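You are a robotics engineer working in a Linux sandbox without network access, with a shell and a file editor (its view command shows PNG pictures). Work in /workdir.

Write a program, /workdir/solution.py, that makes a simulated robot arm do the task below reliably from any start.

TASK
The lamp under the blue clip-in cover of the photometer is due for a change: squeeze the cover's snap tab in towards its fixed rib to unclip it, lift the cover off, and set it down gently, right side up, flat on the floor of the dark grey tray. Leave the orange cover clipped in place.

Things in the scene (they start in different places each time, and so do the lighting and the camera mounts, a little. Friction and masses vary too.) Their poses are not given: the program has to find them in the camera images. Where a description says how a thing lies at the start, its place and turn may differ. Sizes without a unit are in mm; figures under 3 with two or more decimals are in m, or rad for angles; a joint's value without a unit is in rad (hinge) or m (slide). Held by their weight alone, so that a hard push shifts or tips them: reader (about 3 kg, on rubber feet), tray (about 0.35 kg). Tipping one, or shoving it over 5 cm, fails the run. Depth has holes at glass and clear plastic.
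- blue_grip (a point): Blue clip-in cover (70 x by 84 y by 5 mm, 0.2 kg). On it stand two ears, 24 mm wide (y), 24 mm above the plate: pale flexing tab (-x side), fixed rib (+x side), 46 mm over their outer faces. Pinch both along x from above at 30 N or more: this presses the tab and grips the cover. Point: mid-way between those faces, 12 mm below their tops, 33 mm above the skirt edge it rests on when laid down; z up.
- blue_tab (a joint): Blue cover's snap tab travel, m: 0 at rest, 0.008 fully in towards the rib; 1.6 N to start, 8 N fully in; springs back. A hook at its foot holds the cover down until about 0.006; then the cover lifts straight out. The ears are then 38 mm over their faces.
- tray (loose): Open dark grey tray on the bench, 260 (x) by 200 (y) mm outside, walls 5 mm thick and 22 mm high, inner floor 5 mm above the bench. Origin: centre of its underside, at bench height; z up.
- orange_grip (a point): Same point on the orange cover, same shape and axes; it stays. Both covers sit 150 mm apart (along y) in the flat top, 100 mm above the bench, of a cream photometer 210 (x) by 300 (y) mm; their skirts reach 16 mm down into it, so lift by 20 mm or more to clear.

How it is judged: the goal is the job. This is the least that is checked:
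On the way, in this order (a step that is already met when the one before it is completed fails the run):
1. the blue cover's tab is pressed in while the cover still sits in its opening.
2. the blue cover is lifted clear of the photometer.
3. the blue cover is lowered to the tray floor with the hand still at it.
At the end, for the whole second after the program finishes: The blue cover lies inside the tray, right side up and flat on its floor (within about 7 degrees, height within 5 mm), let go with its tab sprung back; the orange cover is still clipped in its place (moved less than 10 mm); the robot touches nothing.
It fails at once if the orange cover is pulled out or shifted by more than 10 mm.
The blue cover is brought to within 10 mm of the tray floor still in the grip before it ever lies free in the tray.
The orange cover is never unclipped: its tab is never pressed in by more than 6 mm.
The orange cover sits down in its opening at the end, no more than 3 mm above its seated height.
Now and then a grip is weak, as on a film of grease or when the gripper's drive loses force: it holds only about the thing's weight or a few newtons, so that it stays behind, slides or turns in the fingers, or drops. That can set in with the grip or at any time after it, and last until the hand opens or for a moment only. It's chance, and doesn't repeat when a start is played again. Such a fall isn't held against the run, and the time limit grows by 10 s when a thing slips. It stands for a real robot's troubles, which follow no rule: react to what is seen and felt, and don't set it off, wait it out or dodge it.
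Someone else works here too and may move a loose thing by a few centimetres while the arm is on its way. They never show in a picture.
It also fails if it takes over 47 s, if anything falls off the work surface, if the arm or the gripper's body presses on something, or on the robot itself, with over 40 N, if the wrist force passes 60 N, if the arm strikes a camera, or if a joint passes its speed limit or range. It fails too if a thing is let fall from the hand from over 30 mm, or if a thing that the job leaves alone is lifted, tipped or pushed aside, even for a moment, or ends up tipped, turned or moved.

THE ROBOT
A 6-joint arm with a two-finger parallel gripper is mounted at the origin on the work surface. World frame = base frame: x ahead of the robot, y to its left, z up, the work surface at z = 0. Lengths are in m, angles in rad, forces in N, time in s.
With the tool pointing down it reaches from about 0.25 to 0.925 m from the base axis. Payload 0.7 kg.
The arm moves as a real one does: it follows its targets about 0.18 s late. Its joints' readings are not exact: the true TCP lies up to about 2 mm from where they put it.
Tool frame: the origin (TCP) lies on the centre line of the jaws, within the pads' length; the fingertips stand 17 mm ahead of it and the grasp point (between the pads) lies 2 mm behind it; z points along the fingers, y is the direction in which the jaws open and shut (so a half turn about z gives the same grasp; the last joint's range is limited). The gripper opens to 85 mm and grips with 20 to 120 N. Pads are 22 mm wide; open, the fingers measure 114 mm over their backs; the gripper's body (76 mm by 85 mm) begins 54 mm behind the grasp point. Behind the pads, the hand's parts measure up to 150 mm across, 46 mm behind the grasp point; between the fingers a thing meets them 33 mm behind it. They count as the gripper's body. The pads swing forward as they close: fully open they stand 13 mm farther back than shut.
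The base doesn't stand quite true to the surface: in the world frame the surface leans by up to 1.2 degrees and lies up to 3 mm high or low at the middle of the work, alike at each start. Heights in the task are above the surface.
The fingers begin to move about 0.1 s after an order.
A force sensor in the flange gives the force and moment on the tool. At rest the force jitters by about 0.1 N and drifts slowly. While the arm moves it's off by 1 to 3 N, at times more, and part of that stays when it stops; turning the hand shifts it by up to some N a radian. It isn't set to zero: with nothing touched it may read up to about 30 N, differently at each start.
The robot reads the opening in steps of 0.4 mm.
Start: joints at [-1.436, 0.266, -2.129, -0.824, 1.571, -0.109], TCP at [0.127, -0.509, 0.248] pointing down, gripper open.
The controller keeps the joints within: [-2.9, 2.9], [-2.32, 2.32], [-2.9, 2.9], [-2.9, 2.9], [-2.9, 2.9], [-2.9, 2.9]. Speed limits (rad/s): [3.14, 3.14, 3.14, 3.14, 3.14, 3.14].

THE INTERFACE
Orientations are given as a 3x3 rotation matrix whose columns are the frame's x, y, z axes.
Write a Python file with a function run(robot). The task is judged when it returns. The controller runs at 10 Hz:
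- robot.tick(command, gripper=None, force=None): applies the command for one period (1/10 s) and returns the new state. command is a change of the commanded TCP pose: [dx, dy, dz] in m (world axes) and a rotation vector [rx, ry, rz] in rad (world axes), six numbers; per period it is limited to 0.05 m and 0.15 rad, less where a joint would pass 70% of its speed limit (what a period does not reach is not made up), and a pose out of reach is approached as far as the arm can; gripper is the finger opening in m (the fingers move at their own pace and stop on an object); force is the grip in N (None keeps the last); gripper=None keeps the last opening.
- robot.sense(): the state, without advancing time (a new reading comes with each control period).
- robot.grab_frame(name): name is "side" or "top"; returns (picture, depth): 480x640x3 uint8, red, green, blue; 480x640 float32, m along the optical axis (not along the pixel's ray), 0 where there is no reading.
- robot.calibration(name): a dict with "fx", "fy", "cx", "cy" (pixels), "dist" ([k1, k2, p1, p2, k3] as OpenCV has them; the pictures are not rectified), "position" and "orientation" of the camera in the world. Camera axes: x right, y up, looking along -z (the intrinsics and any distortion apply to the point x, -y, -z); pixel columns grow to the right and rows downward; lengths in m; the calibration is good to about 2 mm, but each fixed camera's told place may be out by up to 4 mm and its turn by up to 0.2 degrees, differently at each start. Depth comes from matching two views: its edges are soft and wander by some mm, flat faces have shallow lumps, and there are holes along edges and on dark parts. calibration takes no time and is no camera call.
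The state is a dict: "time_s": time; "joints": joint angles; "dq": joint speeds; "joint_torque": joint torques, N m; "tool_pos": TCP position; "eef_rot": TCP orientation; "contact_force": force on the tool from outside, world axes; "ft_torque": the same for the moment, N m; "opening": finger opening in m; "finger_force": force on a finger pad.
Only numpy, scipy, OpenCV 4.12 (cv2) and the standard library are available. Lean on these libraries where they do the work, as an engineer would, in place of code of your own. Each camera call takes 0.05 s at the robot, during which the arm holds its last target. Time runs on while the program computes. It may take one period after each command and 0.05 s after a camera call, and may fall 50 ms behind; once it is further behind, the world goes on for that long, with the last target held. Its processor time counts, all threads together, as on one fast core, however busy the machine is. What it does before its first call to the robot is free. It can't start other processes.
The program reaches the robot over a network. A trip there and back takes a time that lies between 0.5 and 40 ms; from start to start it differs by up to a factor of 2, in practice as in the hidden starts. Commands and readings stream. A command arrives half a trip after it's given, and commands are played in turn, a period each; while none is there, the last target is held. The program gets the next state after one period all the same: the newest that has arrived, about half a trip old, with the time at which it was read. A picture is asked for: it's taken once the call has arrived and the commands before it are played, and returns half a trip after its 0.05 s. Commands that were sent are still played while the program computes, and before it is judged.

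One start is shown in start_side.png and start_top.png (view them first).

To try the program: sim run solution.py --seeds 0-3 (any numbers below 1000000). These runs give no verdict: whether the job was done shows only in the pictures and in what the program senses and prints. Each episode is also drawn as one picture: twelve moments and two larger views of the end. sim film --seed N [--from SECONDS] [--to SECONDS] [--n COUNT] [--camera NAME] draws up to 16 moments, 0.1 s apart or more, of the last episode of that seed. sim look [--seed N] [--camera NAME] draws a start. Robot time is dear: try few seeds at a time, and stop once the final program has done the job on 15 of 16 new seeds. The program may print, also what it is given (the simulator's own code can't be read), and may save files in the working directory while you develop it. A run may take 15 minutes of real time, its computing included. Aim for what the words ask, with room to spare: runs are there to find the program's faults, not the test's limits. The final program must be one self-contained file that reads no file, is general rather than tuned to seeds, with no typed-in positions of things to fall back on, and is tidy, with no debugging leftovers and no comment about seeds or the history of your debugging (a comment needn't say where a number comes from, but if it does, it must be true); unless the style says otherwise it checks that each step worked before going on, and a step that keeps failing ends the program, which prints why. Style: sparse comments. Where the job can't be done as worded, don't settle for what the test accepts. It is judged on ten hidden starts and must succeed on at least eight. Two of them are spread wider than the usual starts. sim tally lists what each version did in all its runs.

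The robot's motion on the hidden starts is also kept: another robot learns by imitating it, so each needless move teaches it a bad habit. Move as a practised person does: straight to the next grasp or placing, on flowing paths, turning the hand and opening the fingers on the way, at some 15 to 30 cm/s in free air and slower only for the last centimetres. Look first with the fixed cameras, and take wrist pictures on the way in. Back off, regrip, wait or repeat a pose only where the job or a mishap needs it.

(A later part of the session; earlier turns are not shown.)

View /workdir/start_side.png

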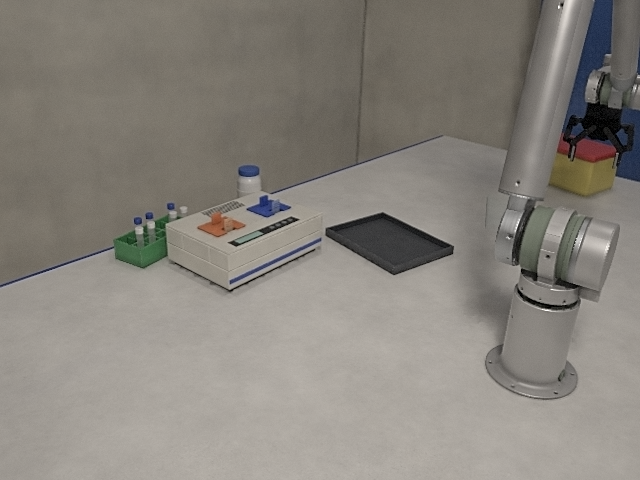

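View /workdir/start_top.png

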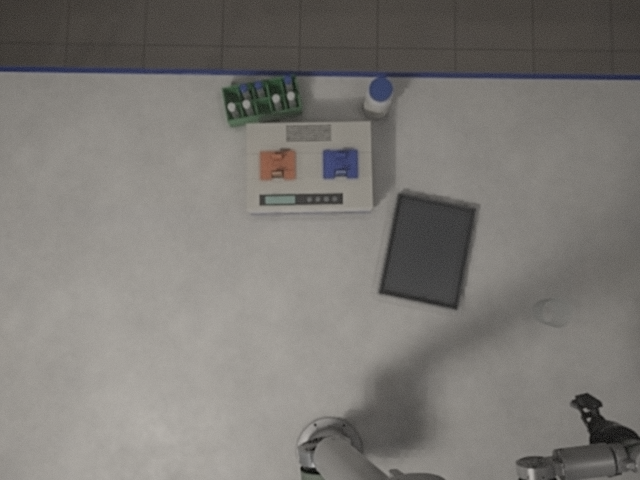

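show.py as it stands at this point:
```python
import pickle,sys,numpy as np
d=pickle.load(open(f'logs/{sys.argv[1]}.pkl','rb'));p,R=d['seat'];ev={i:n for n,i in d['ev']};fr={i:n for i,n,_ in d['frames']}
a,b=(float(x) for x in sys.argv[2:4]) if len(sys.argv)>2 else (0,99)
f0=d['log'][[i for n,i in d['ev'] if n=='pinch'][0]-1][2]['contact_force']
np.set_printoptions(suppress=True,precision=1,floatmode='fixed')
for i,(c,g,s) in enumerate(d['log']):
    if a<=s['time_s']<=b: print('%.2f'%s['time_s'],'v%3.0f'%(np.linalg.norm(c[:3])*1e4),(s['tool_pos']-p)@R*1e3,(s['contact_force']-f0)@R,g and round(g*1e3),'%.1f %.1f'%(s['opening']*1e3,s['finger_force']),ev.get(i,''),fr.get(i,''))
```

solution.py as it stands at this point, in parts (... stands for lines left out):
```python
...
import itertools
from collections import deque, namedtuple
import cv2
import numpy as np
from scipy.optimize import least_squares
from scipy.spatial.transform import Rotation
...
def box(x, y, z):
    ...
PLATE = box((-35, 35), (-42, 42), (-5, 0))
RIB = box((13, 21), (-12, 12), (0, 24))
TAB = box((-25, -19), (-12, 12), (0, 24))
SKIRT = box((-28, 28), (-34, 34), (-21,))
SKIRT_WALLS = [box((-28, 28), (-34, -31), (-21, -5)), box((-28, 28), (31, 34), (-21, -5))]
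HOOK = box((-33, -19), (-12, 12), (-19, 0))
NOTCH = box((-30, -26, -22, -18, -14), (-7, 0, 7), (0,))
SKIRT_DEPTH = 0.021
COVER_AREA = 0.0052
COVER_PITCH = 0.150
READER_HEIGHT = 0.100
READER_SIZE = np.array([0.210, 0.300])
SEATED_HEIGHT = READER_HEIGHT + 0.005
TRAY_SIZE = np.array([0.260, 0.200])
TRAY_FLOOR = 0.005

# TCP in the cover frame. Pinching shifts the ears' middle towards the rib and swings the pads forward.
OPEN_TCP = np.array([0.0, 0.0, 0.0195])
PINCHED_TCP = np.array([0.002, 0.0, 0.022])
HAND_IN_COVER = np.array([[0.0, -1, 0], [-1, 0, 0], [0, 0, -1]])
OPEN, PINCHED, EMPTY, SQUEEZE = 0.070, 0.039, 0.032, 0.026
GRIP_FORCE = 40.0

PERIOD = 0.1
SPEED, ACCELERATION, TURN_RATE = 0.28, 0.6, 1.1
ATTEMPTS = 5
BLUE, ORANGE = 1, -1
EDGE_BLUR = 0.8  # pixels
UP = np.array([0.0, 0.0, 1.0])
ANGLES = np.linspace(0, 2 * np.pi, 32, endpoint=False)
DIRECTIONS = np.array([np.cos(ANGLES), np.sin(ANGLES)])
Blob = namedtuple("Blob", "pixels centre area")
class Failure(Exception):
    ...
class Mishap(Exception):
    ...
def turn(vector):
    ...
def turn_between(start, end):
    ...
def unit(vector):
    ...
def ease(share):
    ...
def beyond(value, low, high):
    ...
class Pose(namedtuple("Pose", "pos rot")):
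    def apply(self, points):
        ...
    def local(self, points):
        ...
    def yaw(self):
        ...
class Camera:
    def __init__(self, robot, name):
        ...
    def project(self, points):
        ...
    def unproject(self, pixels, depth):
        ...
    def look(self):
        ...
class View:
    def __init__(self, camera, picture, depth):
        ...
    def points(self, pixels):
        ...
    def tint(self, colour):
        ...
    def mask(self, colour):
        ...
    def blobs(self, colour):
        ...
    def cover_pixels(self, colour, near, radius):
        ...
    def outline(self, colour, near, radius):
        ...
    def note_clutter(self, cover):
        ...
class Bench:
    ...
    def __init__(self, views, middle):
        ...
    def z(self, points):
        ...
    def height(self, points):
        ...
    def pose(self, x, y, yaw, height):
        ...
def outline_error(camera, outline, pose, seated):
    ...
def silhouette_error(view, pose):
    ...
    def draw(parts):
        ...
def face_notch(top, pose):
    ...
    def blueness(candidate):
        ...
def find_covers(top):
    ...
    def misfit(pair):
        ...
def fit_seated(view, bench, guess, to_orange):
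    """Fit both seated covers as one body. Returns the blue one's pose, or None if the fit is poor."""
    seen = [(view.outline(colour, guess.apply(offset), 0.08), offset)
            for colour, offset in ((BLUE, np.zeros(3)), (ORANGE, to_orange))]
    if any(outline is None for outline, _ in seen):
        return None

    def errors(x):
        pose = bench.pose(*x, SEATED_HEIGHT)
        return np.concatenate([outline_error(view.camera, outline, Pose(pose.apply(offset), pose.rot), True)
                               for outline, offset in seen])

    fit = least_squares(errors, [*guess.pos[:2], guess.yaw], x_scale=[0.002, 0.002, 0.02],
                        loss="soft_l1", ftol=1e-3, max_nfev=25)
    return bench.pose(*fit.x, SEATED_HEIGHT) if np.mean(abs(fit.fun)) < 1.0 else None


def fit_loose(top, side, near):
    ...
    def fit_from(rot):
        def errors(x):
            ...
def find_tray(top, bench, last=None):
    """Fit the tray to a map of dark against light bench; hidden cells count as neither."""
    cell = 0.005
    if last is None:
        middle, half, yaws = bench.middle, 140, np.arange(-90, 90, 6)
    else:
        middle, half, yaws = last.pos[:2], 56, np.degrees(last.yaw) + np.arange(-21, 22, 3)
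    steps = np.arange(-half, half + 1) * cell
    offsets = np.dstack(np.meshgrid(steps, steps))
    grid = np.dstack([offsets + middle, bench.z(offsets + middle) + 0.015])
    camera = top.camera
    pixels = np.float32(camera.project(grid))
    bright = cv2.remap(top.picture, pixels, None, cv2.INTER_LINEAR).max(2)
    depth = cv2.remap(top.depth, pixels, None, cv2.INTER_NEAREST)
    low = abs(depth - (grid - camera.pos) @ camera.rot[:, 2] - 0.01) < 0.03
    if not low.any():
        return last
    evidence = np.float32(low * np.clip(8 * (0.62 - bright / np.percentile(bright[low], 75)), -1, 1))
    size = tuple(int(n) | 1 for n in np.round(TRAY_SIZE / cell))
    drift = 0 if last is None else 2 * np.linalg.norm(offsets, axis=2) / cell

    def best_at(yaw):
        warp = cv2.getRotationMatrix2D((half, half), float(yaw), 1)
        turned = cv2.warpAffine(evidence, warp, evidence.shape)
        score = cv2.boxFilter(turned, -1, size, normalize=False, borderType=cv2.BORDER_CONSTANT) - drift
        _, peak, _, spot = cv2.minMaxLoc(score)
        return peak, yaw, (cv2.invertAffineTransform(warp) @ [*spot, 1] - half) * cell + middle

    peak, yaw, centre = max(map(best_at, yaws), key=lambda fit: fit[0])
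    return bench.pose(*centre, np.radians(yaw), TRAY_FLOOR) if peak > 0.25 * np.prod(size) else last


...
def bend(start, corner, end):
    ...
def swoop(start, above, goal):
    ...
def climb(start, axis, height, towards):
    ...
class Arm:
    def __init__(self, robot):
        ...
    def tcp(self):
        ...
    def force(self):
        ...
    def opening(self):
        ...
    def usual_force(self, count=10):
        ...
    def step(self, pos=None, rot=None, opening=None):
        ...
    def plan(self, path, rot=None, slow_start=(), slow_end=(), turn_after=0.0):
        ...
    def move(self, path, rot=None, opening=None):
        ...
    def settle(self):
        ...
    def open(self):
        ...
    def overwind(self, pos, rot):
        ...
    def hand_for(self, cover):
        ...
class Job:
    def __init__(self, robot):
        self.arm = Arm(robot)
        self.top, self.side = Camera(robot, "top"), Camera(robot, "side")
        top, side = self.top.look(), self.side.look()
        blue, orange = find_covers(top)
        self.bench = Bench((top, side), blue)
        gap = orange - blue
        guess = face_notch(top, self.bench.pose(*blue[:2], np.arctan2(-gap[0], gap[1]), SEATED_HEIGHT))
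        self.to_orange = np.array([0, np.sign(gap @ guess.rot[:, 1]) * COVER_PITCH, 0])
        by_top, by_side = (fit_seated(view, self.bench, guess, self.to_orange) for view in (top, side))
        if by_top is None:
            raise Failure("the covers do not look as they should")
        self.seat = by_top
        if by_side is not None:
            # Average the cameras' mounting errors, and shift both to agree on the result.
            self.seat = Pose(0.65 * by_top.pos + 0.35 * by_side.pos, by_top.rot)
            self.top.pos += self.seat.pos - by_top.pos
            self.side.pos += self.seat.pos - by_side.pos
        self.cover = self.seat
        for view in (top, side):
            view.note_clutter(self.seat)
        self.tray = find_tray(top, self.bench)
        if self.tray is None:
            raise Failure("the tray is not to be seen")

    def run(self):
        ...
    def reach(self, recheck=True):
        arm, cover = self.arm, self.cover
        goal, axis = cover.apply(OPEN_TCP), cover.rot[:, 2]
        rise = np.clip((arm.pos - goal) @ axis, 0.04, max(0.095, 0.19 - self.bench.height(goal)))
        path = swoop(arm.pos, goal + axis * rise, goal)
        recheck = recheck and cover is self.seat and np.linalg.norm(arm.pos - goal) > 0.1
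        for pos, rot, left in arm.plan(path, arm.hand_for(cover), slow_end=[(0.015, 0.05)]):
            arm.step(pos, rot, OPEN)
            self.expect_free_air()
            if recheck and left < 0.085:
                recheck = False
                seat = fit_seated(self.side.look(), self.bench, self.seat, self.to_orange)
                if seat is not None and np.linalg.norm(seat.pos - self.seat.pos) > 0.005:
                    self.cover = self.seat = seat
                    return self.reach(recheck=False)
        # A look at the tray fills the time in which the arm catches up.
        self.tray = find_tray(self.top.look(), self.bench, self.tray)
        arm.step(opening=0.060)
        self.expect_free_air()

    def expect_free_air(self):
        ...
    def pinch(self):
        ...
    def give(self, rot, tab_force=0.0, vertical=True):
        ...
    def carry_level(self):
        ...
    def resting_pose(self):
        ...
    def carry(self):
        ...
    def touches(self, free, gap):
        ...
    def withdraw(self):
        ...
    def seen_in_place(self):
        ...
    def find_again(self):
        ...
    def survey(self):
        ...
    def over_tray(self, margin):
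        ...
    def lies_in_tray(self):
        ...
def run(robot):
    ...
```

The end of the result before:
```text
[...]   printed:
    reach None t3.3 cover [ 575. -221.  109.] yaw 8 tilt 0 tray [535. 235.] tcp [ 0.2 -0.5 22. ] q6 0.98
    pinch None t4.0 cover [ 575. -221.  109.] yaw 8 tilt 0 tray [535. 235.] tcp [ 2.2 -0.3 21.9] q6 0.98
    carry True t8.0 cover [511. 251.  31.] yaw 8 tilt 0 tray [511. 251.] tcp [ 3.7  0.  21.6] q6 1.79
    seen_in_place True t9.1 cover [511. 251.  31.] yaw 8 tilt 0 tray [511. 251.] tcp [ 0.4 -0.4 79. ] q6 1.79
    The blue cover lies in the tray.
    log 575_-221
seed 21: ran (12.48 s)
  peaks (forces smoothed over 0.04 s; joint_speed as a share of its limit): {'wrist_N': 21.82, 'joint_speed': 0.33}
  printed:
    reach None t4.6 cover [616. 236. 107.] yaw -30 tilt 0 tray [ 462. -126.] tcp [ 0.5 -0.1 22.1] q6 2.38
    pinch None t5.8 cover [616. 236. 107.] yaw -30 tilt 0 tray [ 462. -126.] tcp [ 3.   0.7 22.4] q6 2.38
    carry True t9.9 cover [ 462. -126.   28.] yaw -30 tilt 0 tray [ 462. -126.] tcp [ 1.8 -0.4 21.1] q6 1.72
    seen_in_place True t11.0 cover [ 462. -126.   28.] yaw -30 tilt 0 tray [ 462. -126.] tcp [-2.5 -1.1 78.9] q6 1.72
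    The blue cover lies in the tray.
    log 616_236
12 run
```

```bash
cd /workdir; python show.py 625_-332 3.2 5; echo; python show.py 616_236 4.5 6.6; echo; python show.py 563_284 4.7 6.2;echo;  python show.py 625_-332 6.3 8.8
cat > ends.py <<'E'
import cv2,numpy as np,glob,sys,os
ims=[]
for s in range(int(sys.argv[1]),int(sys.argv[2])+1):
    f=max(glob.glob(f'pics/film_*_{s}.png'),key=os.path.getmtime);I=cv2.imread(f)[675:]
    I=cv2.resize(I[110:370,680:1100],None,fx=1.15,fy=1.15);cv2.putText(I,str(s),(5,20),0,.7,(0,255,255),2);ims.append(I)
while len(ims)%4: ims.append(ims[0]*0)
cv2.imwrite('pics/ends.png',np.vstack([np.hstack(ims[i:i+4]) for i in range(0,len(ims),4)]))
E
python ends.py 10 21
```

View /workdir/pics/ends.png

```text
3.35 v  0 [ 0.5 -0.3 22.0] [0.0 0.0 0.0] 60 70.1 0.0  top
3.45 v  6 [ 0.4 -0.3 20.8] [ 0.2 -0.2  0.5] 55 63.2 0.0 pinch 
3.55 v  6 [ 0.6 -0.3 20.7] [ 2.5 -0.2  1.3] 51 55.2 1.0  
3.65 v  7 [ 1.8 -0.3 21.8] [11.3 -0.7  3.3] 48 51.5 5.6  
3.75 v 17 [ 2.8 -0.3 22.6] [11.4 -1.0  3.1] 44 47.9 5.7  
3.85 v 18 [ 3.8 -0.2 23.5] [ 9.9 -0.5  4.0] 40 43.9 7.9  
3.95 v 11 [ 4.7 -0.2 24.3] [ 9.9 -1.2  1.4] 26 40.3 11.2  
4.05 v 11 [ 6.1 -0.1 24.9] [4.2 0.1 7.1] 26 36.3 41.7  
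4.15 v  3 [ 6.3 -0.1 24.7] [1.0 0.2 8.9] 26 36.3 42.2  
4.25 v 28 [ 6.6 -0.1 24.5] [-1.8 -0.3 11.0] None 36.3 42.7 carry 
4.35 v 49 [ 6.7 -0.1 24.5] [-1.1 -0.2 10.0] None 36.3 42.3  
4.45 v 49 [ 6.6 -0.1 24.5] [ 1.2 -0.1  7.9] None 36.3 42.0  
4.55 v 49 [ 6.2 -0.1 25.3] [ 9.3 -0.8 -3.9] None 36.3 40.3  
4.65 v 75 [ 6.2 -0.1 28.6] [ 9.6  0.2 -3.8] None 36.3 40.3  
4.75 v132 [ 6.2 -0.0 33.7] [ 7.8 -1.3 -3.8] None 36.3 40.2  
4.85 v172 [ 6.2 -0.0 40.8] [ 2.6  0.0 -0.5] None 36.3 40.2  
4.95 v141 [ 4.9  0.4 51.6] [ 0.5 -0.5 -3.0] None 36.3 40.3  

4.62 v  0 [ 0.5 -0.1 22.1] [0.0 0.0 0.0] 60 70.1 0.0  top
4.72 v  6 [ 0.4 -0.1 20.8] [-0.5  0.0 -0.1] 55 61.7 0.0 pinch 
4.82 v  6 [ 0.4 -0.1 20.6] [ 0.5  0.4 -0.3] 51 55.2 0.0  
4.92 v  6 [ 0.4 -0.1 20.6] [0.2 0.4 0.4] 48 51.2 0.0  
5.02 v  6 [ 0.4 -0.1 20.6] [ 0.2  0.4 -0.1] 44 47.6 0.0  
5.12 v  6 [ 0.6 -0.0 20.9] [3.0 0.2 8.7] 40 43.9 4.6  
5.22 v  1 [ 1.6  0.2 21.5] [ 8.5 -3.5  5.9] 26 40.3 10.1  
5.32 v  8 [ 2.8  0.6 22.4] [ 9.2 -3.5  9.8] 26 36.7 39.6  
5.42 v 10 [ 2.7  0.6 22.4] [ 9.6 -3.5  9.9] 26 36.7 39.4  
5.52 v 10 [ 2.8  0.6 22.4] [ 8.5 -4.0  8.8] 26 36.7 39.1  
5.62 v  8 [ 2.8  0.7 22.3] [ 7.4 -3.7  8.0] 26 36.7 39.1  
5.72 v  7 [ 3.0  0.7 22.4] [ 5.4 -2.6  6.5] 26 36.7 39.2  
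5.82 v  4 [ 3.0  0.7 22.4] [ 4.6 -1.7  5.5] 26 36.7 39.3  
5.92 v 28 [ 3.1  0.7 22.4] [ 3.3 -1.2  4.4] None 36.7 39.4 carry 
6.02 v 49 [ 3.3  0.6 22.3] [2.6 0.5 3.8] None 36.7 39.5  
6.12 v 49 [ 3.4 -0.2 22.5] [ 1.7  1.0 -1.5] None 36.3 40.0  
6.22 v 49 [ 3.8 -1.3 25.8] [-0.4  1.6 -2.5] None 36.3 40.1  
6.32 v 74 [ 4.8 -1.2 32.2] [-0.0 -1.0 -2.1] None 36.3 40.3  
6.42 v130 [ 5.7 -1.2 39.1] [-0.2  0.5 -2.6] None 36.3 40.2  
6.52 v171 [ 6.2 -1.3 48.0] [ 1.2 -0.1 -1.8] None 36.3 40.2  

4.75 v  0 [ 0.3 -0.3 22.0] [0.0 0.0 0.0] 60 70.1 0.0  top
4.85 v  6 [ 0.2 -0.3 20.8] [ 0.8 -0.4  0.5] 55 63.2 0.0 pinch 
4.95 v  6 [ 0.2 -0.3 20.5] [ 0.3 -0.2  0.5] 51 55.2 0.0  
5.05 v  6 [ 0.2 -0.3 20.5] [ 0.2 -0.5  0.2] 48 51.5 0.0  
5.15 v  6 [ 0.2 -0.3 20.5] [ 0.8 -0.4  0.2] 44 47.6 0.3  
5.25 v  6 [ 1.4 -0.1 21.4] [ 8.4 -2.2  0.4] 40 43.9 6.8  
5.35 v  9 [ 2.2  0.2 22.0] [ 8.6 -0.7  1.3] 26 40.3 10.0  
5.45 v  9 [ 3.1  0.6 22.8] [ 4.6 -0.3  8.1] 26 36.3 41.9  
5.55 v  3 [ 3.1  0.6 22.8] [ 3.9 -1.8  7.6] 26 36.3 41.7  
5.65 v 29 [ 3.2  0.6 22.8] [ 2.8 -1.8  6.9] None 36.3 41.3 carry 
5.75 v 49 [ 3.2  0.6 22.7] [ 3.1 -1.4  6.7] None 36.3 41.3  
5.85 v 50 [ 3.1  0.6 22.9] [ 7.2  0.1 -0.1] None 36.3 39.9  
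5.95 v 50 [ 2.8  0.4 25.0] [ 9.5  0.1 -3.6] None 36.3 40.4  
6.05 v 79 [ 2.8  0.4 29.2] [ 8.8  0.9 -2.4] None 36.3 40.3  
6.15 v137 [ 2.8  0.5 34.2] [ 6.2 -0.4 -3.7] None 36.3 40.3  

6.35 v275 [-171.9  243.6   97.6] [-1.5 -1.2 -2.0] None 36.3 40.4  
6.45 v275 [-188.4  265.6   97.4] [-1.0 -0.3 -0.1] None 36.3 40.4  
6.55 v268 [-204.9  287.6   97.2] [ 0.5 -1.3 -1.2] None 36.3 40.4  
6.65 v246 [-221.2  309.3   97.3] [ 1.4 -1.0 -1.1] None 36.3 40.4  
6.75 v231 [-237.1  330.3   97.2] [-0.3  0.9 -0.9] None 36.3 40.4  
6.85 v224 [-251.4  349.4   92.0] [-0.9  0.2 -1.7] None 36.3 40.4  
7.04 v239 [-271.6  376.9   71.8] [-1.4 -0.7 -3.2] None 36.3 40.3  top
7.14 v275 [-276.0  384.4   61.3] [-0.6 -0.4 -0.6] None 36.3 40.4  
7.24 v257 [-280.6  393.4   43.2] [-1.7 -2.5 -0.6] None 36.3 40.4  
7.34 v185 [-281.2  405.5   21.9] [ 1.4  0.2 -2.4] None 36.3 40.4  
7.44 v119 [-279.6  415.9    0.5] [-0.9  1.4 -0.6] None 36.3 40.3  
7.54 v 60 [-277.9  422.3  -17.7] [ 0.6 -0.9 -1.5] None 36.3 40.3  
7.64 v 39 [-276.5  425.6  -30.5] [-0.0  0.6 -1.4] None 36.3 40.3  
7.74 v 39 [-274.9  427.7  -37.5] [ 0.6  0.9 -1.7] None 36.3 40.4  
7.84 v 39 [-273.8  428.9  -42.0] [ 0.4  0.4 -1.3] None 36.3 40.4  
7.94 v 31 [-273.3  429.4  -46.0] [ 0.2 -0.5 -1.0] None 36.3 40.4  
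8.04 v 14 [-273.2  429.6  -49.9] [ 0.5 -0.1 -1.2] None 36.3 40.4  
8.14 v 13 [-273.1  429.7  -53.2] [-0.5  0.3 -0.9] None 36.3 40.4  
8.24 v 13 [-273.1  429.7  -55.2] [ 0.0 -0.1 -1.1] None 36.3 40.4  
8.34 v 13 [-272.9  429.9  -56.5] [-0.3 -1.0  1.6] None 36.3 41.4  
8.44 v 13 [-272.3  430.6  -56.7] [-0.5 -0.8  6.6] None 36.3 42.9  
8.54 v 37 [-271.7  431.2  -56.8] [-1.5 -1.6 11.4] None 36.3 44.3  
8.64 v  0 [-271.5  431.3  -56.8] [-1.7 -1.6 11.1] 70 36.3 44.2 withdraw 
8.74 v  0 [-271.7  431.1  -57.1] [ 0.1  0.1 -0.3] 70 43.2 3.7
```

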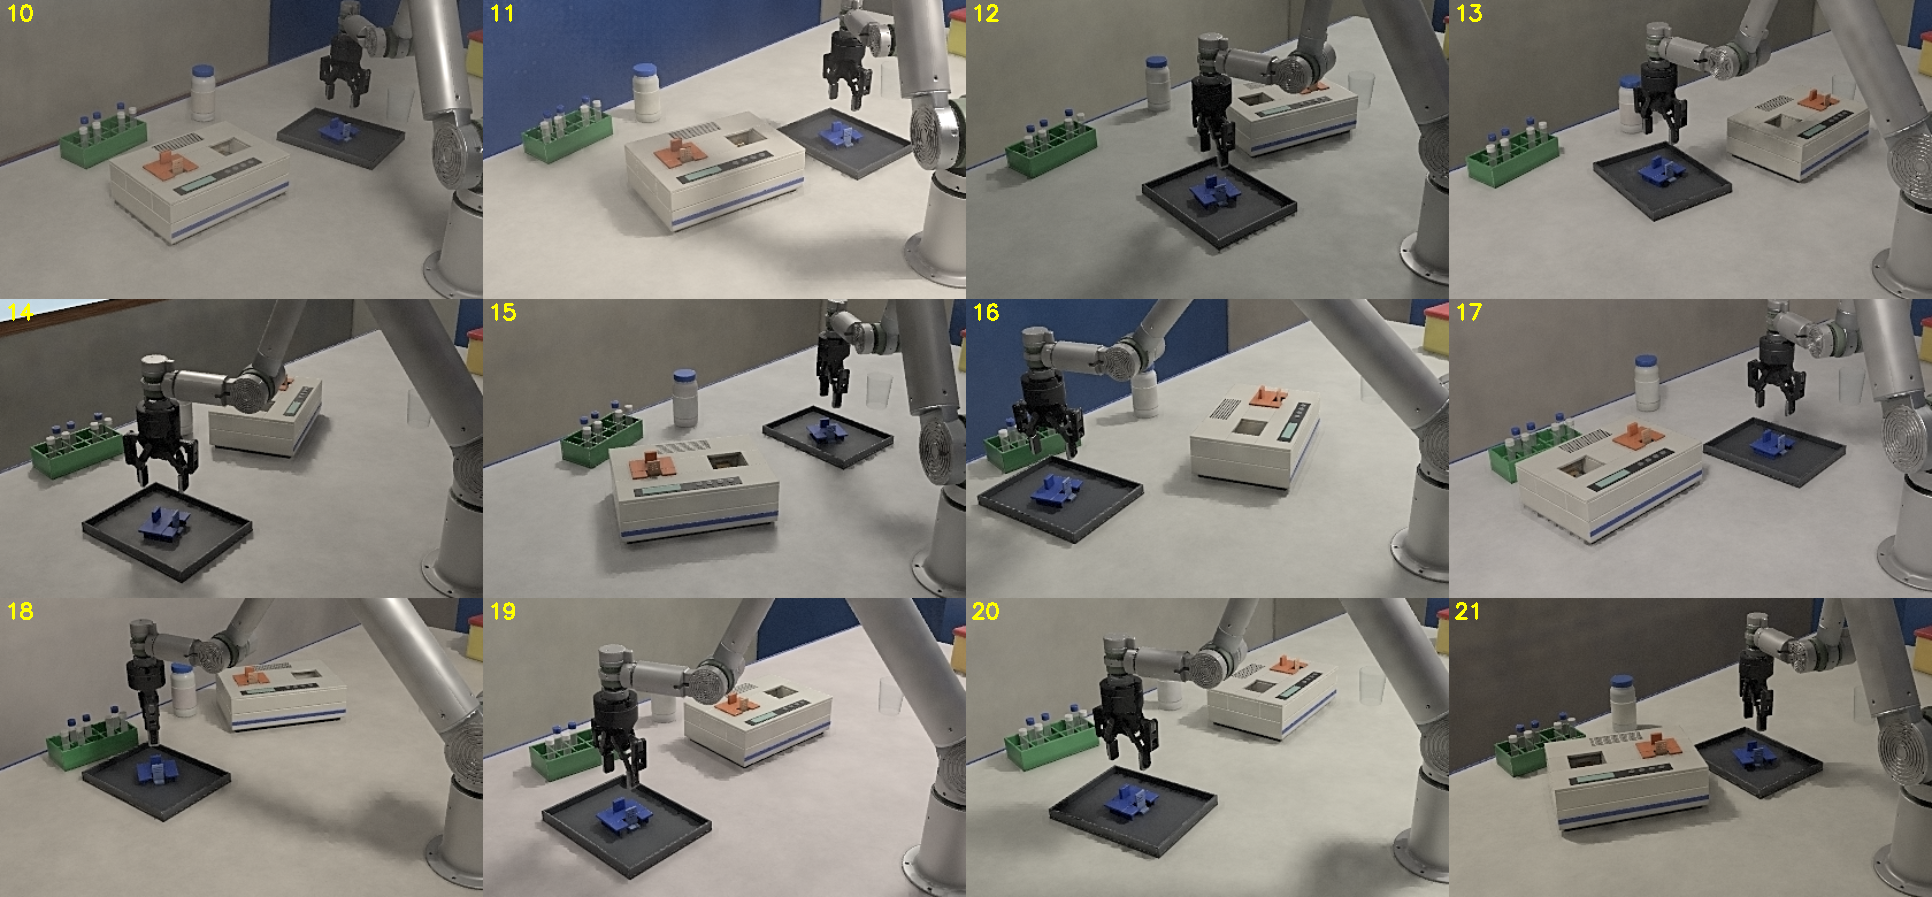

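```bash
cd /workdir; cat > t5.py <<'E'
import pickle,cv2,numpy as np,sys,glob
import solution as S
ls=S.least_squares;last=[]
def spy(*a,**k):
    f=ls(*a,**k);last.append(np.mean(abs(f.fun)));return f
S.least_squares=spy
rng=np.random.default_rng(0)
for fn in sorted(glob.glob('logs/*.pkl')):
    d=pickle.load(open(fn,'rb'))
    class R:
        g=np.ones(3);add=0
        def calibration(s,n): return d['cams'][n][2]
        def sense(s): return d['log'][0][2]
        def grab_frame(s,n):
            I,D=[f for _,m,f in d['frames'] if m==n][0]
            return np.clip(I*s.g+s.add+rng.normal(0,2*(s.g[0]!=1),I.shape),0,255).astype('u1'),D
    last.clear();r=R();j=S.Job(r);m=np.round(last,2)
    v=j.top.look();u=np.int32(j.top.project(j.tray.pos));br=v.picture.max(2)
    ratio=np.median(br[u[1]-20:u[1]+20,u[0]-20:u[0]+20])/np.percentile(br[100:400],75)
    o=j.seat.apply(j.to_orange);mv=[]
    for c in(j.top,j.side):
        a=c.look().outline(-1,o,.06);b=S.View(c,*[f for _,n,f in d['frames'] if n==c.name][-1]).outline(-1,o,.06)
        mv.append(None if a is None or b is None else round(float(np.median(abs(a-b))),2))
    out=[]
    for g,add in(([.55,.55,.55],0),([1.4,1.4,1.4],0),([1.1,1,.82],0),([.85,1,1.15],0),([.8,.8,.8],35)):
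        r=R();r.g=np.array(g);r.add=add
        try: k=S.Job(r);out.append('%.1f/%.0f'%(np.linalg.norm(k.seat.pos-j.seat.pos)*1e3,np.linalg.norm(k.tray.pos-j.tray.pos)*1e3)+('!' if abs(k.seat.yaw-j.seat.yaw)>.03 else ''))
        except S.Failure as e: out.append(str(e)[:14])
    print(fn[5:-4],m,'tray ratio %.2f'%ratio,'orange px',mv,out)
E
python t5.py
```

```text
406_-258 [0.45 0.49] tray ratio 0.39 orange px [0.15, 0.35] ['0.3/5', '0.1/0', '0.3/5', '0.9/1', '0.4/4']
432_-38 [0.47 0.43] tray ratio 0.38 orange px [0.21, 0.21] ['0.1/0', '0.2/0', '0.3/0', '0.1/0', '0.2/0']
440_-187 [0.5  0.53] tray ratio 0.43 orange px [0.0, 0.04] ['0.3/0', '0.0/0', '0.2/0', '0.1/0', '0.2/3']
445_34 [0.42 0.41] tray ratio 0.34 orange px [0.1, 0.07] ['0.2/0', '0.0/0', '0.8/0', '1.0/0', '0.1/0']
450_114 [0.46 0.47] tray ratio 0.53 orange px [0.38, 0.25] ['0.4/0', '0.0/0', '0.5/0', '1.6/0', 'the tray is no']
516_126 [0.41 0.42] tray ratio 0.35 orange px [0.1, 0.03] ['0.2/0', '0.1/0', '0.5/0', '0.8/4', '0.1/0']
517_73 [0.41 0.45] tray ratio 0.42 orange px [0.14, 0.12] ['0.4/1', '0.0/0', '0.1/0', '0.3/0', '0.1/4']
546_-69 [0.4  0.53] tray ratio 0.51 orange px [0.06, 0.05] ['0.5/5', '0.1/0', '0.3/0', '1.0/0', 'the tray is no']
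562_-152 [0.44 0.58] tray ratio 0.43 orange px [0.14, 1.52] ['0.1/6', '0.1/0', '1.1/5', '1.2/5', '1.3/0']
563_284 [0.47 0.49] tray ratio 0.41 orange px [0.4, 0.24] ['0.2/4', '0.2/0', '0.1/0', '0.3/0', '0.2/4']
575_-221 [0.44 0.6 ] tray ratio 0.37 orange px [0.0, 0.0] ['0.3/2', '0.2/0', '0.4/0', '0.6/0', '0.3/2']
583_-242 [0.44 0.6 ] tray ratio 0.39 orange px [0.05, 0.1] ['0.5/0', '0.3/0', '0.5/0', '0.6/0', '0.1/0']
616_236 [0.41 0.49] tray ratio 0.42 orange px [0.04, 0.05] ['0.1/4', '0.3/0', '0.6/0', '0.3/0', '0.4/4']
619_-155 [0.49 0.43] tray ratio 0.41 orange px [0.07, 1.19] ['0.7/5', '0.2/0', '0.1/0', '0.8/5', '0.6/1']
625_-332 [0.51 0.57] tray ratio 0.42 orange px [0.36, 0.34] ['0.1/0', '0.3/0', '0.9/0', '0.4/0', '0.6/0']
676_115 [0.43 0.41] tray ratio 0.43 orange px [0.0, 0.0] ['0.3/5', '0.0/5', '0.6/0', '0.6/0', '0.2/5']
```

```bash
cd /workdir; python - <<'E'
s=open('solution.py').read()
def rep(a,b):
    global s
    assert s.count(a)==1,a
    s=s.replace(a,b)
rep("    evidence = np.float32(low * np.clip(8 * (0.62 - bright / np.percentile(bright[low], 75)), -1, 1))\n",
'''    shade = np.where(low, bright / np.percentile(bright[low], 75), 1.0)
    dark = cv2.blur(shade, (13, 13)).min()
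    if dark > 0.8:
        return last
    evidence = np.float32(low * np.clip(5 * (0.35 - (shade - dark) / (1 - dark)), -1, 1))
''')
rep("[0.0, 0.0, 0.0195]","[0.001, 0.0, 0.0195]");rep("[0.002, 0.0, 0.022]","[0.003, 0.0, 0.022]")
rep("np.mean(abs(fit.fun)) < 1.0 else","np.mean(abs(fit.fun)) < 1.2 else")
rep('''        self.cover = self.seat
        for view''','''        self.cover = self.seat
        self.unloaded = self.arm.force
        for view''')
open('solution.py','w').write(s)
E
python t5.py | cut -d' ' -f1,10-
cat > i2.py <<'E'

_init=Job.__init__
def _i(self,r):
    _init(self,r);x=self.seat.pos[0]*1e3
    M={517:'stay',445:'weak',562:'slid',440:'moved',619:'stay2',450:'blind'};r.mode=M[min(M,key=lambda k:abs(k-x))];print('MODE',r.mode)
    if r.mode=='slid': self.cover=Pose(self.seat.pos+UP*.011,self.seat.rot)
    if r.mode=='moved': self.cover=self.seat=Pose(self.seat.pos+[.02,-.02,0],turn(UP*.1)@self.seat.rot)
    if r.mode=='blind': self.cover=Pose(self.seat.apply([.016,0,0]),self.seat.rot)
Job.__init__=_i
def drop(s,g):
    ph=getattr(s,'phase','')
    if s.mode in('stay','stay2') and ph=='carry' and s.drop<8:
        s.drop+=1
        if s.drop>=(1 if s.mode=='stay' else 2): return .05 if s.drop<8 else .026
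    if s.mode=='weak' and ph=='pinch' and s.drop==0:
        if g==OPEN: s.drop=1
        else: return max(g,.044)
    return g
E
python mk.py i2.py; sim run dev.py --seeds 10-15 | grep -v drawn; sim tally
```

```text
406_-258 0.35] ['0.3/0', '0.1/0', '0.3/0', '0.9/1', '0.4/1']
432_-38 0.21] ['0.1/0', '0.2/0', '0.3/0', '0.1/0', '0.2/0']
440_-187 [0.0, 0.04] ['0.3/0', '0.0/0', '0.2/0', '0.1/0', '0.2/3']
445_34 0.07] ['0.2/0', '0.0/0', '0.8/0', '1.0/0', '0.1/0']
450_114 0.25] ['0.4/0', '0.0/0', '0.5/0', '1.6/0', '0.1/2']
516_126 0.03] ['0.2/0', '0.1/0', '0.5/0', '0.8/1', '0.1/0']
517_73 0.12] ['0.4/1', '0.0/0', '0.1/0', '0.3/0', '0.1/4']
546_-69 [0.06, 0.05] ['0.5/5', '0.1/0', '0.3/5', '1.0/0', '0.1/0']
562_-152 1.52] ['0.1/0', '0.1/0', '1.1/0', '1.2/5', '0.3/0']
563_284 0.24] ['0.2/1', '0.2/5', '0.1/0', '0.3/5', '0.2/1']
575_-221 [0.0, 0.0] ['0.3/2', '0.2/0', '0.4/0', '0.6/0', '0.3/2']
583_-242 [0.05, 0.1] ['0.5/0', '0.3/0', '0.5/0', '0.6/0', '0.1/0']
616_236 0.05] ['0.1/4', '0.3/0', '0.6/0', '0.3/0', '0.4/4']
619_-155 1.19] ['0.7/0', '0.2/0', '0.1/0', '0.8/0', '0.6/1']
625_-332 0.34] ['0.1/0', '0.3/0', '0.9/0', '0.4/0', '0.6/0']
676_115 0.0] ['0.3/5', '0.0/5', '0.6/0', '0.6/0', '0.2/5']
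seed 10: ran (14.27 s)
  peaks (forces smoothed over 0.04 s; joint_speed as a share of its limit): {'wrist_N': 16.67, 'joint_speed': 0.28}
  printed:
    MODE stay
    reach None t3.9 cover [517.  73. 104.] yaw -6 tilt 0 tray [ 477. -291.] tcp [ 1.4 -0.3 22.3] q6 1.71
    pinch None t4.6 cover [517.  73. 104.] yaw -6 tilt 0 tray [ 477. -291.] tcp [ 3.1 -0.1 21.7] q6 1.71
    carry exc t5.6 cover [517.  73. 104.] yaw -6 tilt 0 tray [ 477. -291.] tcp [  4.7 -20.9  69.2] q6 1.66
    5.6 s: the cover slipped out of the fingers
    find_again None t5.7 cover [517.  73. 104.] yaw -6 tilt 0 tray [ 477. -291.] tcp [  6.4 -40.5  72.4] q6 1.63
    reach None t7.2 cover [517.  73. 104.] yaw -6 tilt 0 tray [ 477. -291.] tcp [ 1.3 -0.4 21.4] q6 1.71
    pinch None t7.9 cover [517.  73. 104.] yaw -6 tilt 0 tray [ 477. -291.] tcp [ 3.  -0.1 21.5] q6 1.71
    carry True t11.7 cover [ 477. -291.   24.] yaw -6 tilt 0 tray [ 477. -291.] tcp [ 4.6 -1.4 20.7] q6 1.03
    seen_in_place True t12.8 cover [ 477. -291.   24.] yaw -6 tilt 0 tray [ 478. -296.] tcp [ 0.9  0.7 79. ] q6 1.03
    The blue cover lies in the tray.
    log 517_73
seed 11: ran (11.73 s)
  peaks (forces smoothed over 0.04 s; joint_speed as a share of its limit): {'wrist_N': 16.99, 'joint_speed': 0.33}
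  printed:
    MODE weak
    reach None t3.7 cover [445.  34. 107.] yaw -17 tilt 0 tray [ 378. -234.] tcp [ 1.2 -0.3 22.6] q6 1.81
    the grip is too weak to press the tab in
    pinch None t5.9 cover [445.  34. 107.] yaw -17 tilt 0 tray [ 378. -234.] tcp [ 4.5  0.6 23.8] q6 1.81
    carry True t9.2 cover [ 378. -234.   28.] yaw -17 tilt 0 tray [ 378. -234.] tcp [ 3.2 -0.9 22.4] q6 1.18
    seen_in_place True t10.3 cover [ 378. -234.   28.] yaw -17 tilt 0 tray [ 378. -234.] tcp [-1.1  0.7 79.3] q6 1.18
    The blue cover lies in the tray.
    log 445_34
seed 12: ran (9.8 s)
  peaks (forces smoothed over 0.04 s; joint_speed as a share of its limit): {'wrist_N': 50.74, 'joint_speed': 0.31}
  printed:
    MODE slid
    reach None t3.3 cover [ 562. -152.  115.] yaw -20 tilt 0 tray [430. 135.] tcp [ 1.2 -0.4 22.3] q6 1.55
    pinch None t4.0 cover [ 562. -152.  115.] yaw -20 tilt 0 tray [430. 135.] tcp [ 3.4 -0.3 21.9] q6 1.55
    carry True t7.2 cover [430. 135.  27.] yaw -20 tilt 0 tray [425. 136.] tcp [ 6.3  2.2 31.9] q6 2.09
    seen_in_place True t8.3 cover [430. 135.  27.] yaw -20 tilt 0 tray [425. 136.] tcp [-0.1 -1.2 79.5] q6 2.09
    The blue cover lies in the tray.
    log 562_-152
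seed 13: ran (10.37 s)
  peaks (forces smoothed over 0.04 s; joint_speed as a share of its limit): {'wrist_N': 16.62, 'joint_speed': 0.22}; upsets: ['tray was moved 32 mm at 5.5 s']
  printed:
    MODE moved
    reach None t3.4 cover [ 440. -186.  108.] yaw 1 tilt 0 tray [589. 101.] tcp [ 1.1 -0.5 22.1] q6 1.04
    reach None t3.4 cover [ 440. -186.  108.] yaw 1 tilt 0 tray [589. 101.] tcp [ 1.1 -0.5 22.1] q6 1.04
    pinch None t4.1 cover [ 440. -186.  108.] yaw 1 tilt 0 tray [589. 101.] tcp [ 1.4  0.4 20.3] q6 1.04
    carry True t7.8 cover [568.  75.  30.] yaw 1 tilt 0 tray [568.  75.] tcp [ 1.1 -0.3 19.4] q6 1.59
    seen_in_place True t8.9 cover [568.  75.  30.] yaw 1 tilt 0 tray [568.  75.] tcp [-2.4 -0.1 78.7] q6 1.59
    The blue cover lies in the tray.
    log 440_-186
seed 14: ran (14.22 s)
  peaks (forces smoothed over 0.04 s; joint_speed as a share of its limit): {'wrist_N': 18.72, 'joint_speed': 0.18}
  printed:
    MODE stay2
    reach None t3.6 cover [ 619. -155.  103.] yaw 24 tilt 0 tray [485. 267.] tcp [ 1.  -0.6 21.8] q6 0.81
    pinch None t4.3 cover [ 619. -155.  103.] yaw 24 tilt 0 tray [485. 267.] tcp [ 2.7  0.2 21.2] q6 0.82
    carry exc t5.3 cover [ 619. -155.  103.] yaw 24 tilt 0 tray [485. 267.] tcp [ 6.6 21.  69.9] q6 0.85
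    5.3 s: the cover slipped out of the fingers
    find_again None t5.5 cover [ 619. -155.  103.] yaw 24 tilt 0 tray [485. 267.] tcp [ 7.6 42.1 69.9] q6 0.87
    reach None t6.9 cover [ 619. -155.  103.] yaw 24 tilt 0 tray [485. 267.] tcp [ 1.3 -0.3 21.8] q6 0.81
    pinch None t7.6 cover [ 619. -155.  103.] yaw 24 tilt 0 tray [485. 267.] tcp [ 1.9 -0.8 21.2] q6 0.81
    carry True t11.6 cover [485. 267.  26.] yaw 24 tilt 0 tray [485. 267.] tcp [ 1.  -1.6 20.6] q6 1.54
    seen_in_place True t12.7 cover [485. 267.  26.] yaw 24 tilt 0 tray [485. 267.] tcp [-2.4 -1.2 78.4] q6 1.54
    The blue cover lies in the tray.
    log 619_-155
seed 15: ran (13.5 s)
  peaks (forces smoothed over 0.04 s; joint_speed as a share of its limit): {'wrist_N': 49.12, 'joint_speed': 0.38}
  printed:
    MODE blind
    reach exc t3.8 cover [464. 105. 108.] yaw -32 tilt 0 tray [ 474. -274.] tcp [ 4.9  2.3 31. ] q6 2.22
    3.8 s: the hand met something on its way to the cover
    find_again None t4.6 cover [450. 114. 108.] yaw -32 tilt 0 tray [ 474. -274.] tcp [16.2 -0.6 77.5] q6 2.22
    reach None t5.8 cover [450. 114. 108.] yaw -32 tilt 0 tray [ 474. -274.] tcp [ 1.4 -0.1 22.4] q6 2.25
    pinch None t6.9 cover [450. 114. 108.] yaw -32 tilt 0 tray [ 474. -274.] tcp [ 4.9  0.8 22.6] q6 2.24
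    carry True t10.9 cover [ 474. -274.   28.] yaw -32 tilt 0 tray [ 474. -274.] tcp [ 4.2 -0.3 21.1] q6 1.50
    seen_in_place True t12.0 cover [ 474. -274.   28.] yaw -32 tilt 0 tray [ 474. -274.] tcp [ 0.5 -0.5 78.9] q6 1.50
    The blue cover lies in the tray.
    log 450_114
6 run
version 1, grab.py: 8 runs, on seeds 0-7; peak wrist force 0 N, highest fall 0 mm, largest shift of a thing to be left alone 0 mm
version 2, exp1.py: 1 runs, on seeds 0; peak wrist force 19 N, highest fall 0 mm, largest shift of a thing to be left alone 2 mm
version 3, dev.py: 4 runs, on seeds 1-4; peak wrist force 19 N, highest fall 0 mm, largest shift of a thing to be left alone 0 mm
version 4, dev.py: 4 runs, on seeds 1-4; peak wrist force 33 N, highest fall 92 mm, largest shift of a thing to be left alone 0 mm
version 5, dev.py: 12 runs, on seeds 10-21; peak wrist force 22 N, highest fall 0 mm, largest shift of a thing to be left alone 3 mm
version 6, dev.py: 6 runs, on seeds 10-15; peak wrist force 51 N, highest fall 0 mm, largest shift of a thing to be left alone 2 mm
The program as it stands hasn't run.
```

```bash
cd /workdir; python show.py 562_-152 6.2 7.6; echo; python show.py 450_114 3.3 4.2; echo;  python show.py 450_114 5.7 7.7; echo; python show.py 445_34 3.6 6.6; echo; python show.py 517_73 7.1 8.6
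```

```text
6.22 v188 [-207.0  215.6   24.8] [-1.2  0.9  0.8] None 35.9 40.7  
6.32 v129 [-212.7  221.1    5.3] [-0.9 -0.5 -2.1] None 35.9 40.7  
6.42 v 70 [-216.1  223.8  -12.6] [ 0.3 -0.4 -3.1] None 35.9 40.7  
6.52 v 40 [-217.6  224.8  -26.0] [-0.2 -0.7 -1.7] None 35.9 40.7  
6.62 v 40 [-218.1  225.1  -34.3] [ 0.2  0.2 -1.6] None 35.9 40.7  
6.72 v 40 [-218.1  225.2  -39.9] [-0.0 -0.3  0.0] None 35.9 40.7  
6.82 v 33 [-218.2  225.1  -44.7] [ 0.3 -0.3 -1.0] None 35.9 40.7  
6.92 v 16 [-216.9  226.0  -47.2] [-6.2 -3.2 32.8] None 35.9 48.9  
7.02 v 59 [-215.2  227.0  -47.4] [-9.7 -6.1 51.1] None 35.9 52.7  
7.12 v  0 [-214.9  227.1  -47.4] [-9.1 -6.2 48.7] None 35.9 52.6  
7.22 v  0 [-215.2  227.0  -47.1] [-0.3  0.5 32.5] None 35.9 50.3  
7.32 v  0 [-215.4  227.0  -46.9] [ 3.1  3.2 26.6] 70 35.9 48.8 withdraw 
7.42 v  0 [-217.4  225.9  -48.8] [-0.1 -0.4  4.4] 70 44.3 2.4  
7.52 v  0 [-218.1  225.4  -49.5] [ 0.4 -0.4  0.7] 70 58.8 0.0  

3.36 v 68 [18.0 -2.0 59.1] [-0.1  1.4  1.9] 70 70.1 0.0  
3.46 v 50 [17.7 -0.7 46.8] [-0.2  1.3  0.7] 70 70.1 0.0  
3.56 v 50 [17.7 -0.2 38.5] [-0.9  1.3  0.3] 70 70.1 0.0  
3.66 v 29 [17.7  0.1 31.9] [-3.7 -0.5 10.7] 70 70.1 6.6  
3.76 v124 [20.9  2.3 31.0] [ -5.1 -14.5  47.5] None 70.1 23.5  
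3.86 v  0 [20.9  2.2 31.1] [ -4.5 -10.8  40.5] 70 70.1 20.4 withdraw 
3.96 v 30 [18.3  1.2 31.8] [-2.0  3.9 15.6] 70 70.1 7.4  
4.06 v 88 [16.7 -0.2 32.0] [1.4 2.0 5.3] 70 70.1 2.4  
4.16 v147 [14.8 -1.8 33.7] [ 0.3  0.5 -0.9] 70 70.1 0.0  

5.83 v  0 [ 1.4 -0.1 22.4] [0.0 0.0 0.0] 60 70.1 0.0  top
5.92 v  6 [ 1.3 -0.1 20.9] [0.7 0.2 0.3] 55 61.7 0.0 pinch 
6.03 v  6 [ 1.3 -0.1 20.6] [-0.1  1.0  1.0] 51 55.2 0.0  
6.12 v  6 [ 1.3 -0.1 20.6] [0.6 0.8 0.3] 48 51.2 0.0  
6.22 v  6 [ 1.4 -0.1 20.7] [1.8 1.5 1.3] 44 47.6 0.6  
6.33 v  6 [ 2.7 -0.1 21.3] [ 8.6 -1.0  5.9] 40 43.9 7.4  
6.42 v  9 [ 3.9  0.2 21.8] [10.4 -1.6  8.2] 26 40.3 11.3  
6.53 v 11 [ 4.6  0.7 22.5] [ 9.0 -1.9 13.7] 26 36.7 38.6  
6.62 v 12 [ 4.6  0.8 22.4] [ 7.8 -2.6 14.2] 26 36.7 38.8  
6.72 v 12 [ 4.8  0.9 22.4] [ 6.1 -2.8 14.9] 26 36.7 38.8  
6.83 v 11 [ 4.9  0.9 22.5] [ 4.9 -0.4 10.9] 26 36.7 38.8  
6.92 v  5 [ 4.9  0.8 22.6] [5.0 2.0 5.5] 26 36.7 39.4  
7.03 v 28 [ 5.0  0.7 22.7] [4.9 3.1 2.2] None 36.3 39.8 carry 
7.12 v 49 [ 4.9  0.3 23.2] [ 7.4  2.7 -2.6] None 36.3 40.2  
7.22 v 50 [ 4.9 -0.1 25.4] [ 7.7  1.3 -3.1] None 36.3 40.3  
7.33 v 50 [ 5.0 -0.3 29.2] [ 5.6  0.8 -3.2] None 36.3 40.2  
7.42 v 76 [ 5.2 -0.4 33.7] [ 3.4  1.8 -3.2] None 36.3 40.2  
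7.53 v 92 [ 5.8 -0.5 39.7] [-0.5  1.5 -1.7] None 36.3 40.4  
7.62 v102 [ 7.8 -0.9 48.3] [ 0.3  0.5 -1.7] None 36.3 40.4  

3.69 v  0 [ 1.2 -0.3 22.6] [0.0 0.0 0.0] 60 70.1 0.0  top
3.79 v  6 [ 1.2 -0.3 21.0] [ 1.4 -0.1 -0.9] 55 61.0 0.0 pinch 
3.89 v  6 [ 1.2 -0.2 20.6] [ 1.3 -0.3 -0.3] 51 55.2 0.0  
3.99 v  6 [ 1.2 -0.2 20.7] [ 1.3 -0.4 -0.1] 48 51.2 0.0  
4.09 v  6 [ 1.2 -0.2 20.7] [ 1.4 -0.7  0.1] 44 47.6 0.0  
4.19 v  6 [ 1.3 -0.3 20.6] [ 1.9 -2.7  5.9] 44 44.3 3.4  
4.29 v  0 [ 1.3 -0.2 20.4] [ 1.5 -0.9  6.0] 44 43.9 3.2  
4.39 v  0 [ 1.3 -0.2 20.2] [ 1.0 -0.6  5.9] 44 43.9 3.1  
4.49 v  0 [ 1.3 -0.2 20.2] [ 1.3 -1.0  5.9] 44 43.9 3.1  
4.59 v  0 [ 1.3 -0.2 20.1] [ 1.0 -1.1  6.6] 44 43.9 3.0  
4.69 v  0 [ 1.3 -0.2 20.1] [ 0.7 -0.8  6.0] 44 43.9 3.1  
4.79 v  0 [ 1.3 -0.2 20.1] [ 1.2 -0.7  6.6] 44 43.9 3.0  
4.89 v  0 [ 1.3 -0.2 20.1] [ 1.1 -1.1  6.2] 44 43.9 3.0  
4.99 v  0 [ 1.3 -0.2 20.1] [ 0.8 -0.6  6.2] 44 43.9 3.0  
5.09 v  0 [ 1.3 -0.2 20.1] [ 0.8 -0.7  6.1] 70 43.9 3.0  
5.19 v  0 [ 0.7 -0.3 19.6] [ 1.3 -0.4  0.0] 70 53.7 0.0  
5.29 v  0 [ 0.8 -0.3 19.9] [ 1.2 -0.4 -0.4] 55 67.9 0.0  
5.39 v  0 [ 1.7 -0.0 21.0] [ 0.5  0.0 -0.1] 51 60.6 0.0  
5.49 v  0 [ 2.3  0.1 21.7] [ 1.0 -0.6 -0.5] 48 51.2 0.0  
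5.59 v  0 [ 2.5  0.1 22.1] [ 0.6 -0.7 -0.6] 44 47.6 0.0  
5.69 v  0 [ 3.0  0.3 22.6] [ 1.4 -0.9 -0.4] 40 43.9 3.3  
5.79 v  0 [ 3.6  0.4 23.1] [ 2.0 -1.4  2.1] 26 40.3 6.6  
5.89 v  0 [ 4.5  0.6 23.8] [ 0.4 -1.3  8.5] 26 36.7 39.0  
5.99 v 28 [ 4.5  0.7 23.9] [ 0.2 -1.2  7.3] None 36.7 39.2 carry 
6.09 v 49 [ 4.1  0.5 24.3] [ 6.0 -0.9 -1.4] None 36.3 40.1  
6.19 v 49 [ 4.1  0.5 26.7] [ 7.0 -0.4 -2.3] None 36.3 40.2  
6.29 v 49 [ 4.1  0.5 30.7] [ 5.8 -0.7 -3.0] None 36.3 40.2  
6.39 v 74 [ 4.1  0.5 35.2] [ 5.0 -0.6 -3.2] None 36.3 40.2  
6.49 v101 [ 3.9  0.5 40.5] [ 0.4 -0.5 -2.7] None 36.3 40.4  
6.59 v 96 [ 2.9  0.0 47.2] [ 0.6  0.6 -1.9] None 36.3 40.4  

7.20 v  0 [ 1.3 -0.4 21.4] [ 0.3  0.0 -1.0] 60 70.1 0.0  top
7.30 v  6 [ 1.3 -0.3 20.5] [ 0.1  0.0 -0.3] 55 61.7 0.0 pinch 
7.40 v  6 [ 1.3 -0.3 20.4] [0.4 0.4 0.3] 51 55.2 0.0  
7.50 v  6 [ 1.3 -0.3 20.4] [ 0.3 -0.1  0.4] 48 51.2 0.0  
7.60 v  6 [ 1.3 -0.3 20.5] [ 0.4 -0.1  0.3] 44 47.6 0.0  
7.70 v  6 [ 1.4 -0.3 20.5] [ 1.4 -0.5  5.7] 40 43.9 3.6  
7.80 v  0 [ 2.3 -0.2 21.0] [ 1.6 -1.2  7.6] 26 40.3 6.6  
7.90 v  0 [ 3.0 -0.1 21.5] [-0.7 -0.8 13.7] 26 36.7 39.6  
8.00 v 28 [ 3.0 -0.1 21.5] [ 0.4 -0.7 13.8] None 36.7 39.8 carry 
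8.10 v 49 [ 2.7 -0.1 21.7] [3.4 0.3 6.1] None 36.7 39.2  
8.20 v 49 [ 2.4 -0.2 23.2] [ 8.4  0.7 -3.4] None 36.7 40.3  
8.30 v 50 [ 2.4 -0.2 26.9] [ 8.4  0.3 -2.9] None 36.7 40.3  
8.40 v 74 [ 2.5 -0.2 31.4] [ 6.5  0.3 -3.0] None 36.7 40.2  
8.50 v101 [ 2.5 -0.1 36.3] [ 5.6 -0.4 -3.8] None 36.7 40.2  
8.60 v 96 [ 1.4 -0.3 42.5] [-0.6 -0.2 -2.0] None 36.7 40.2
```

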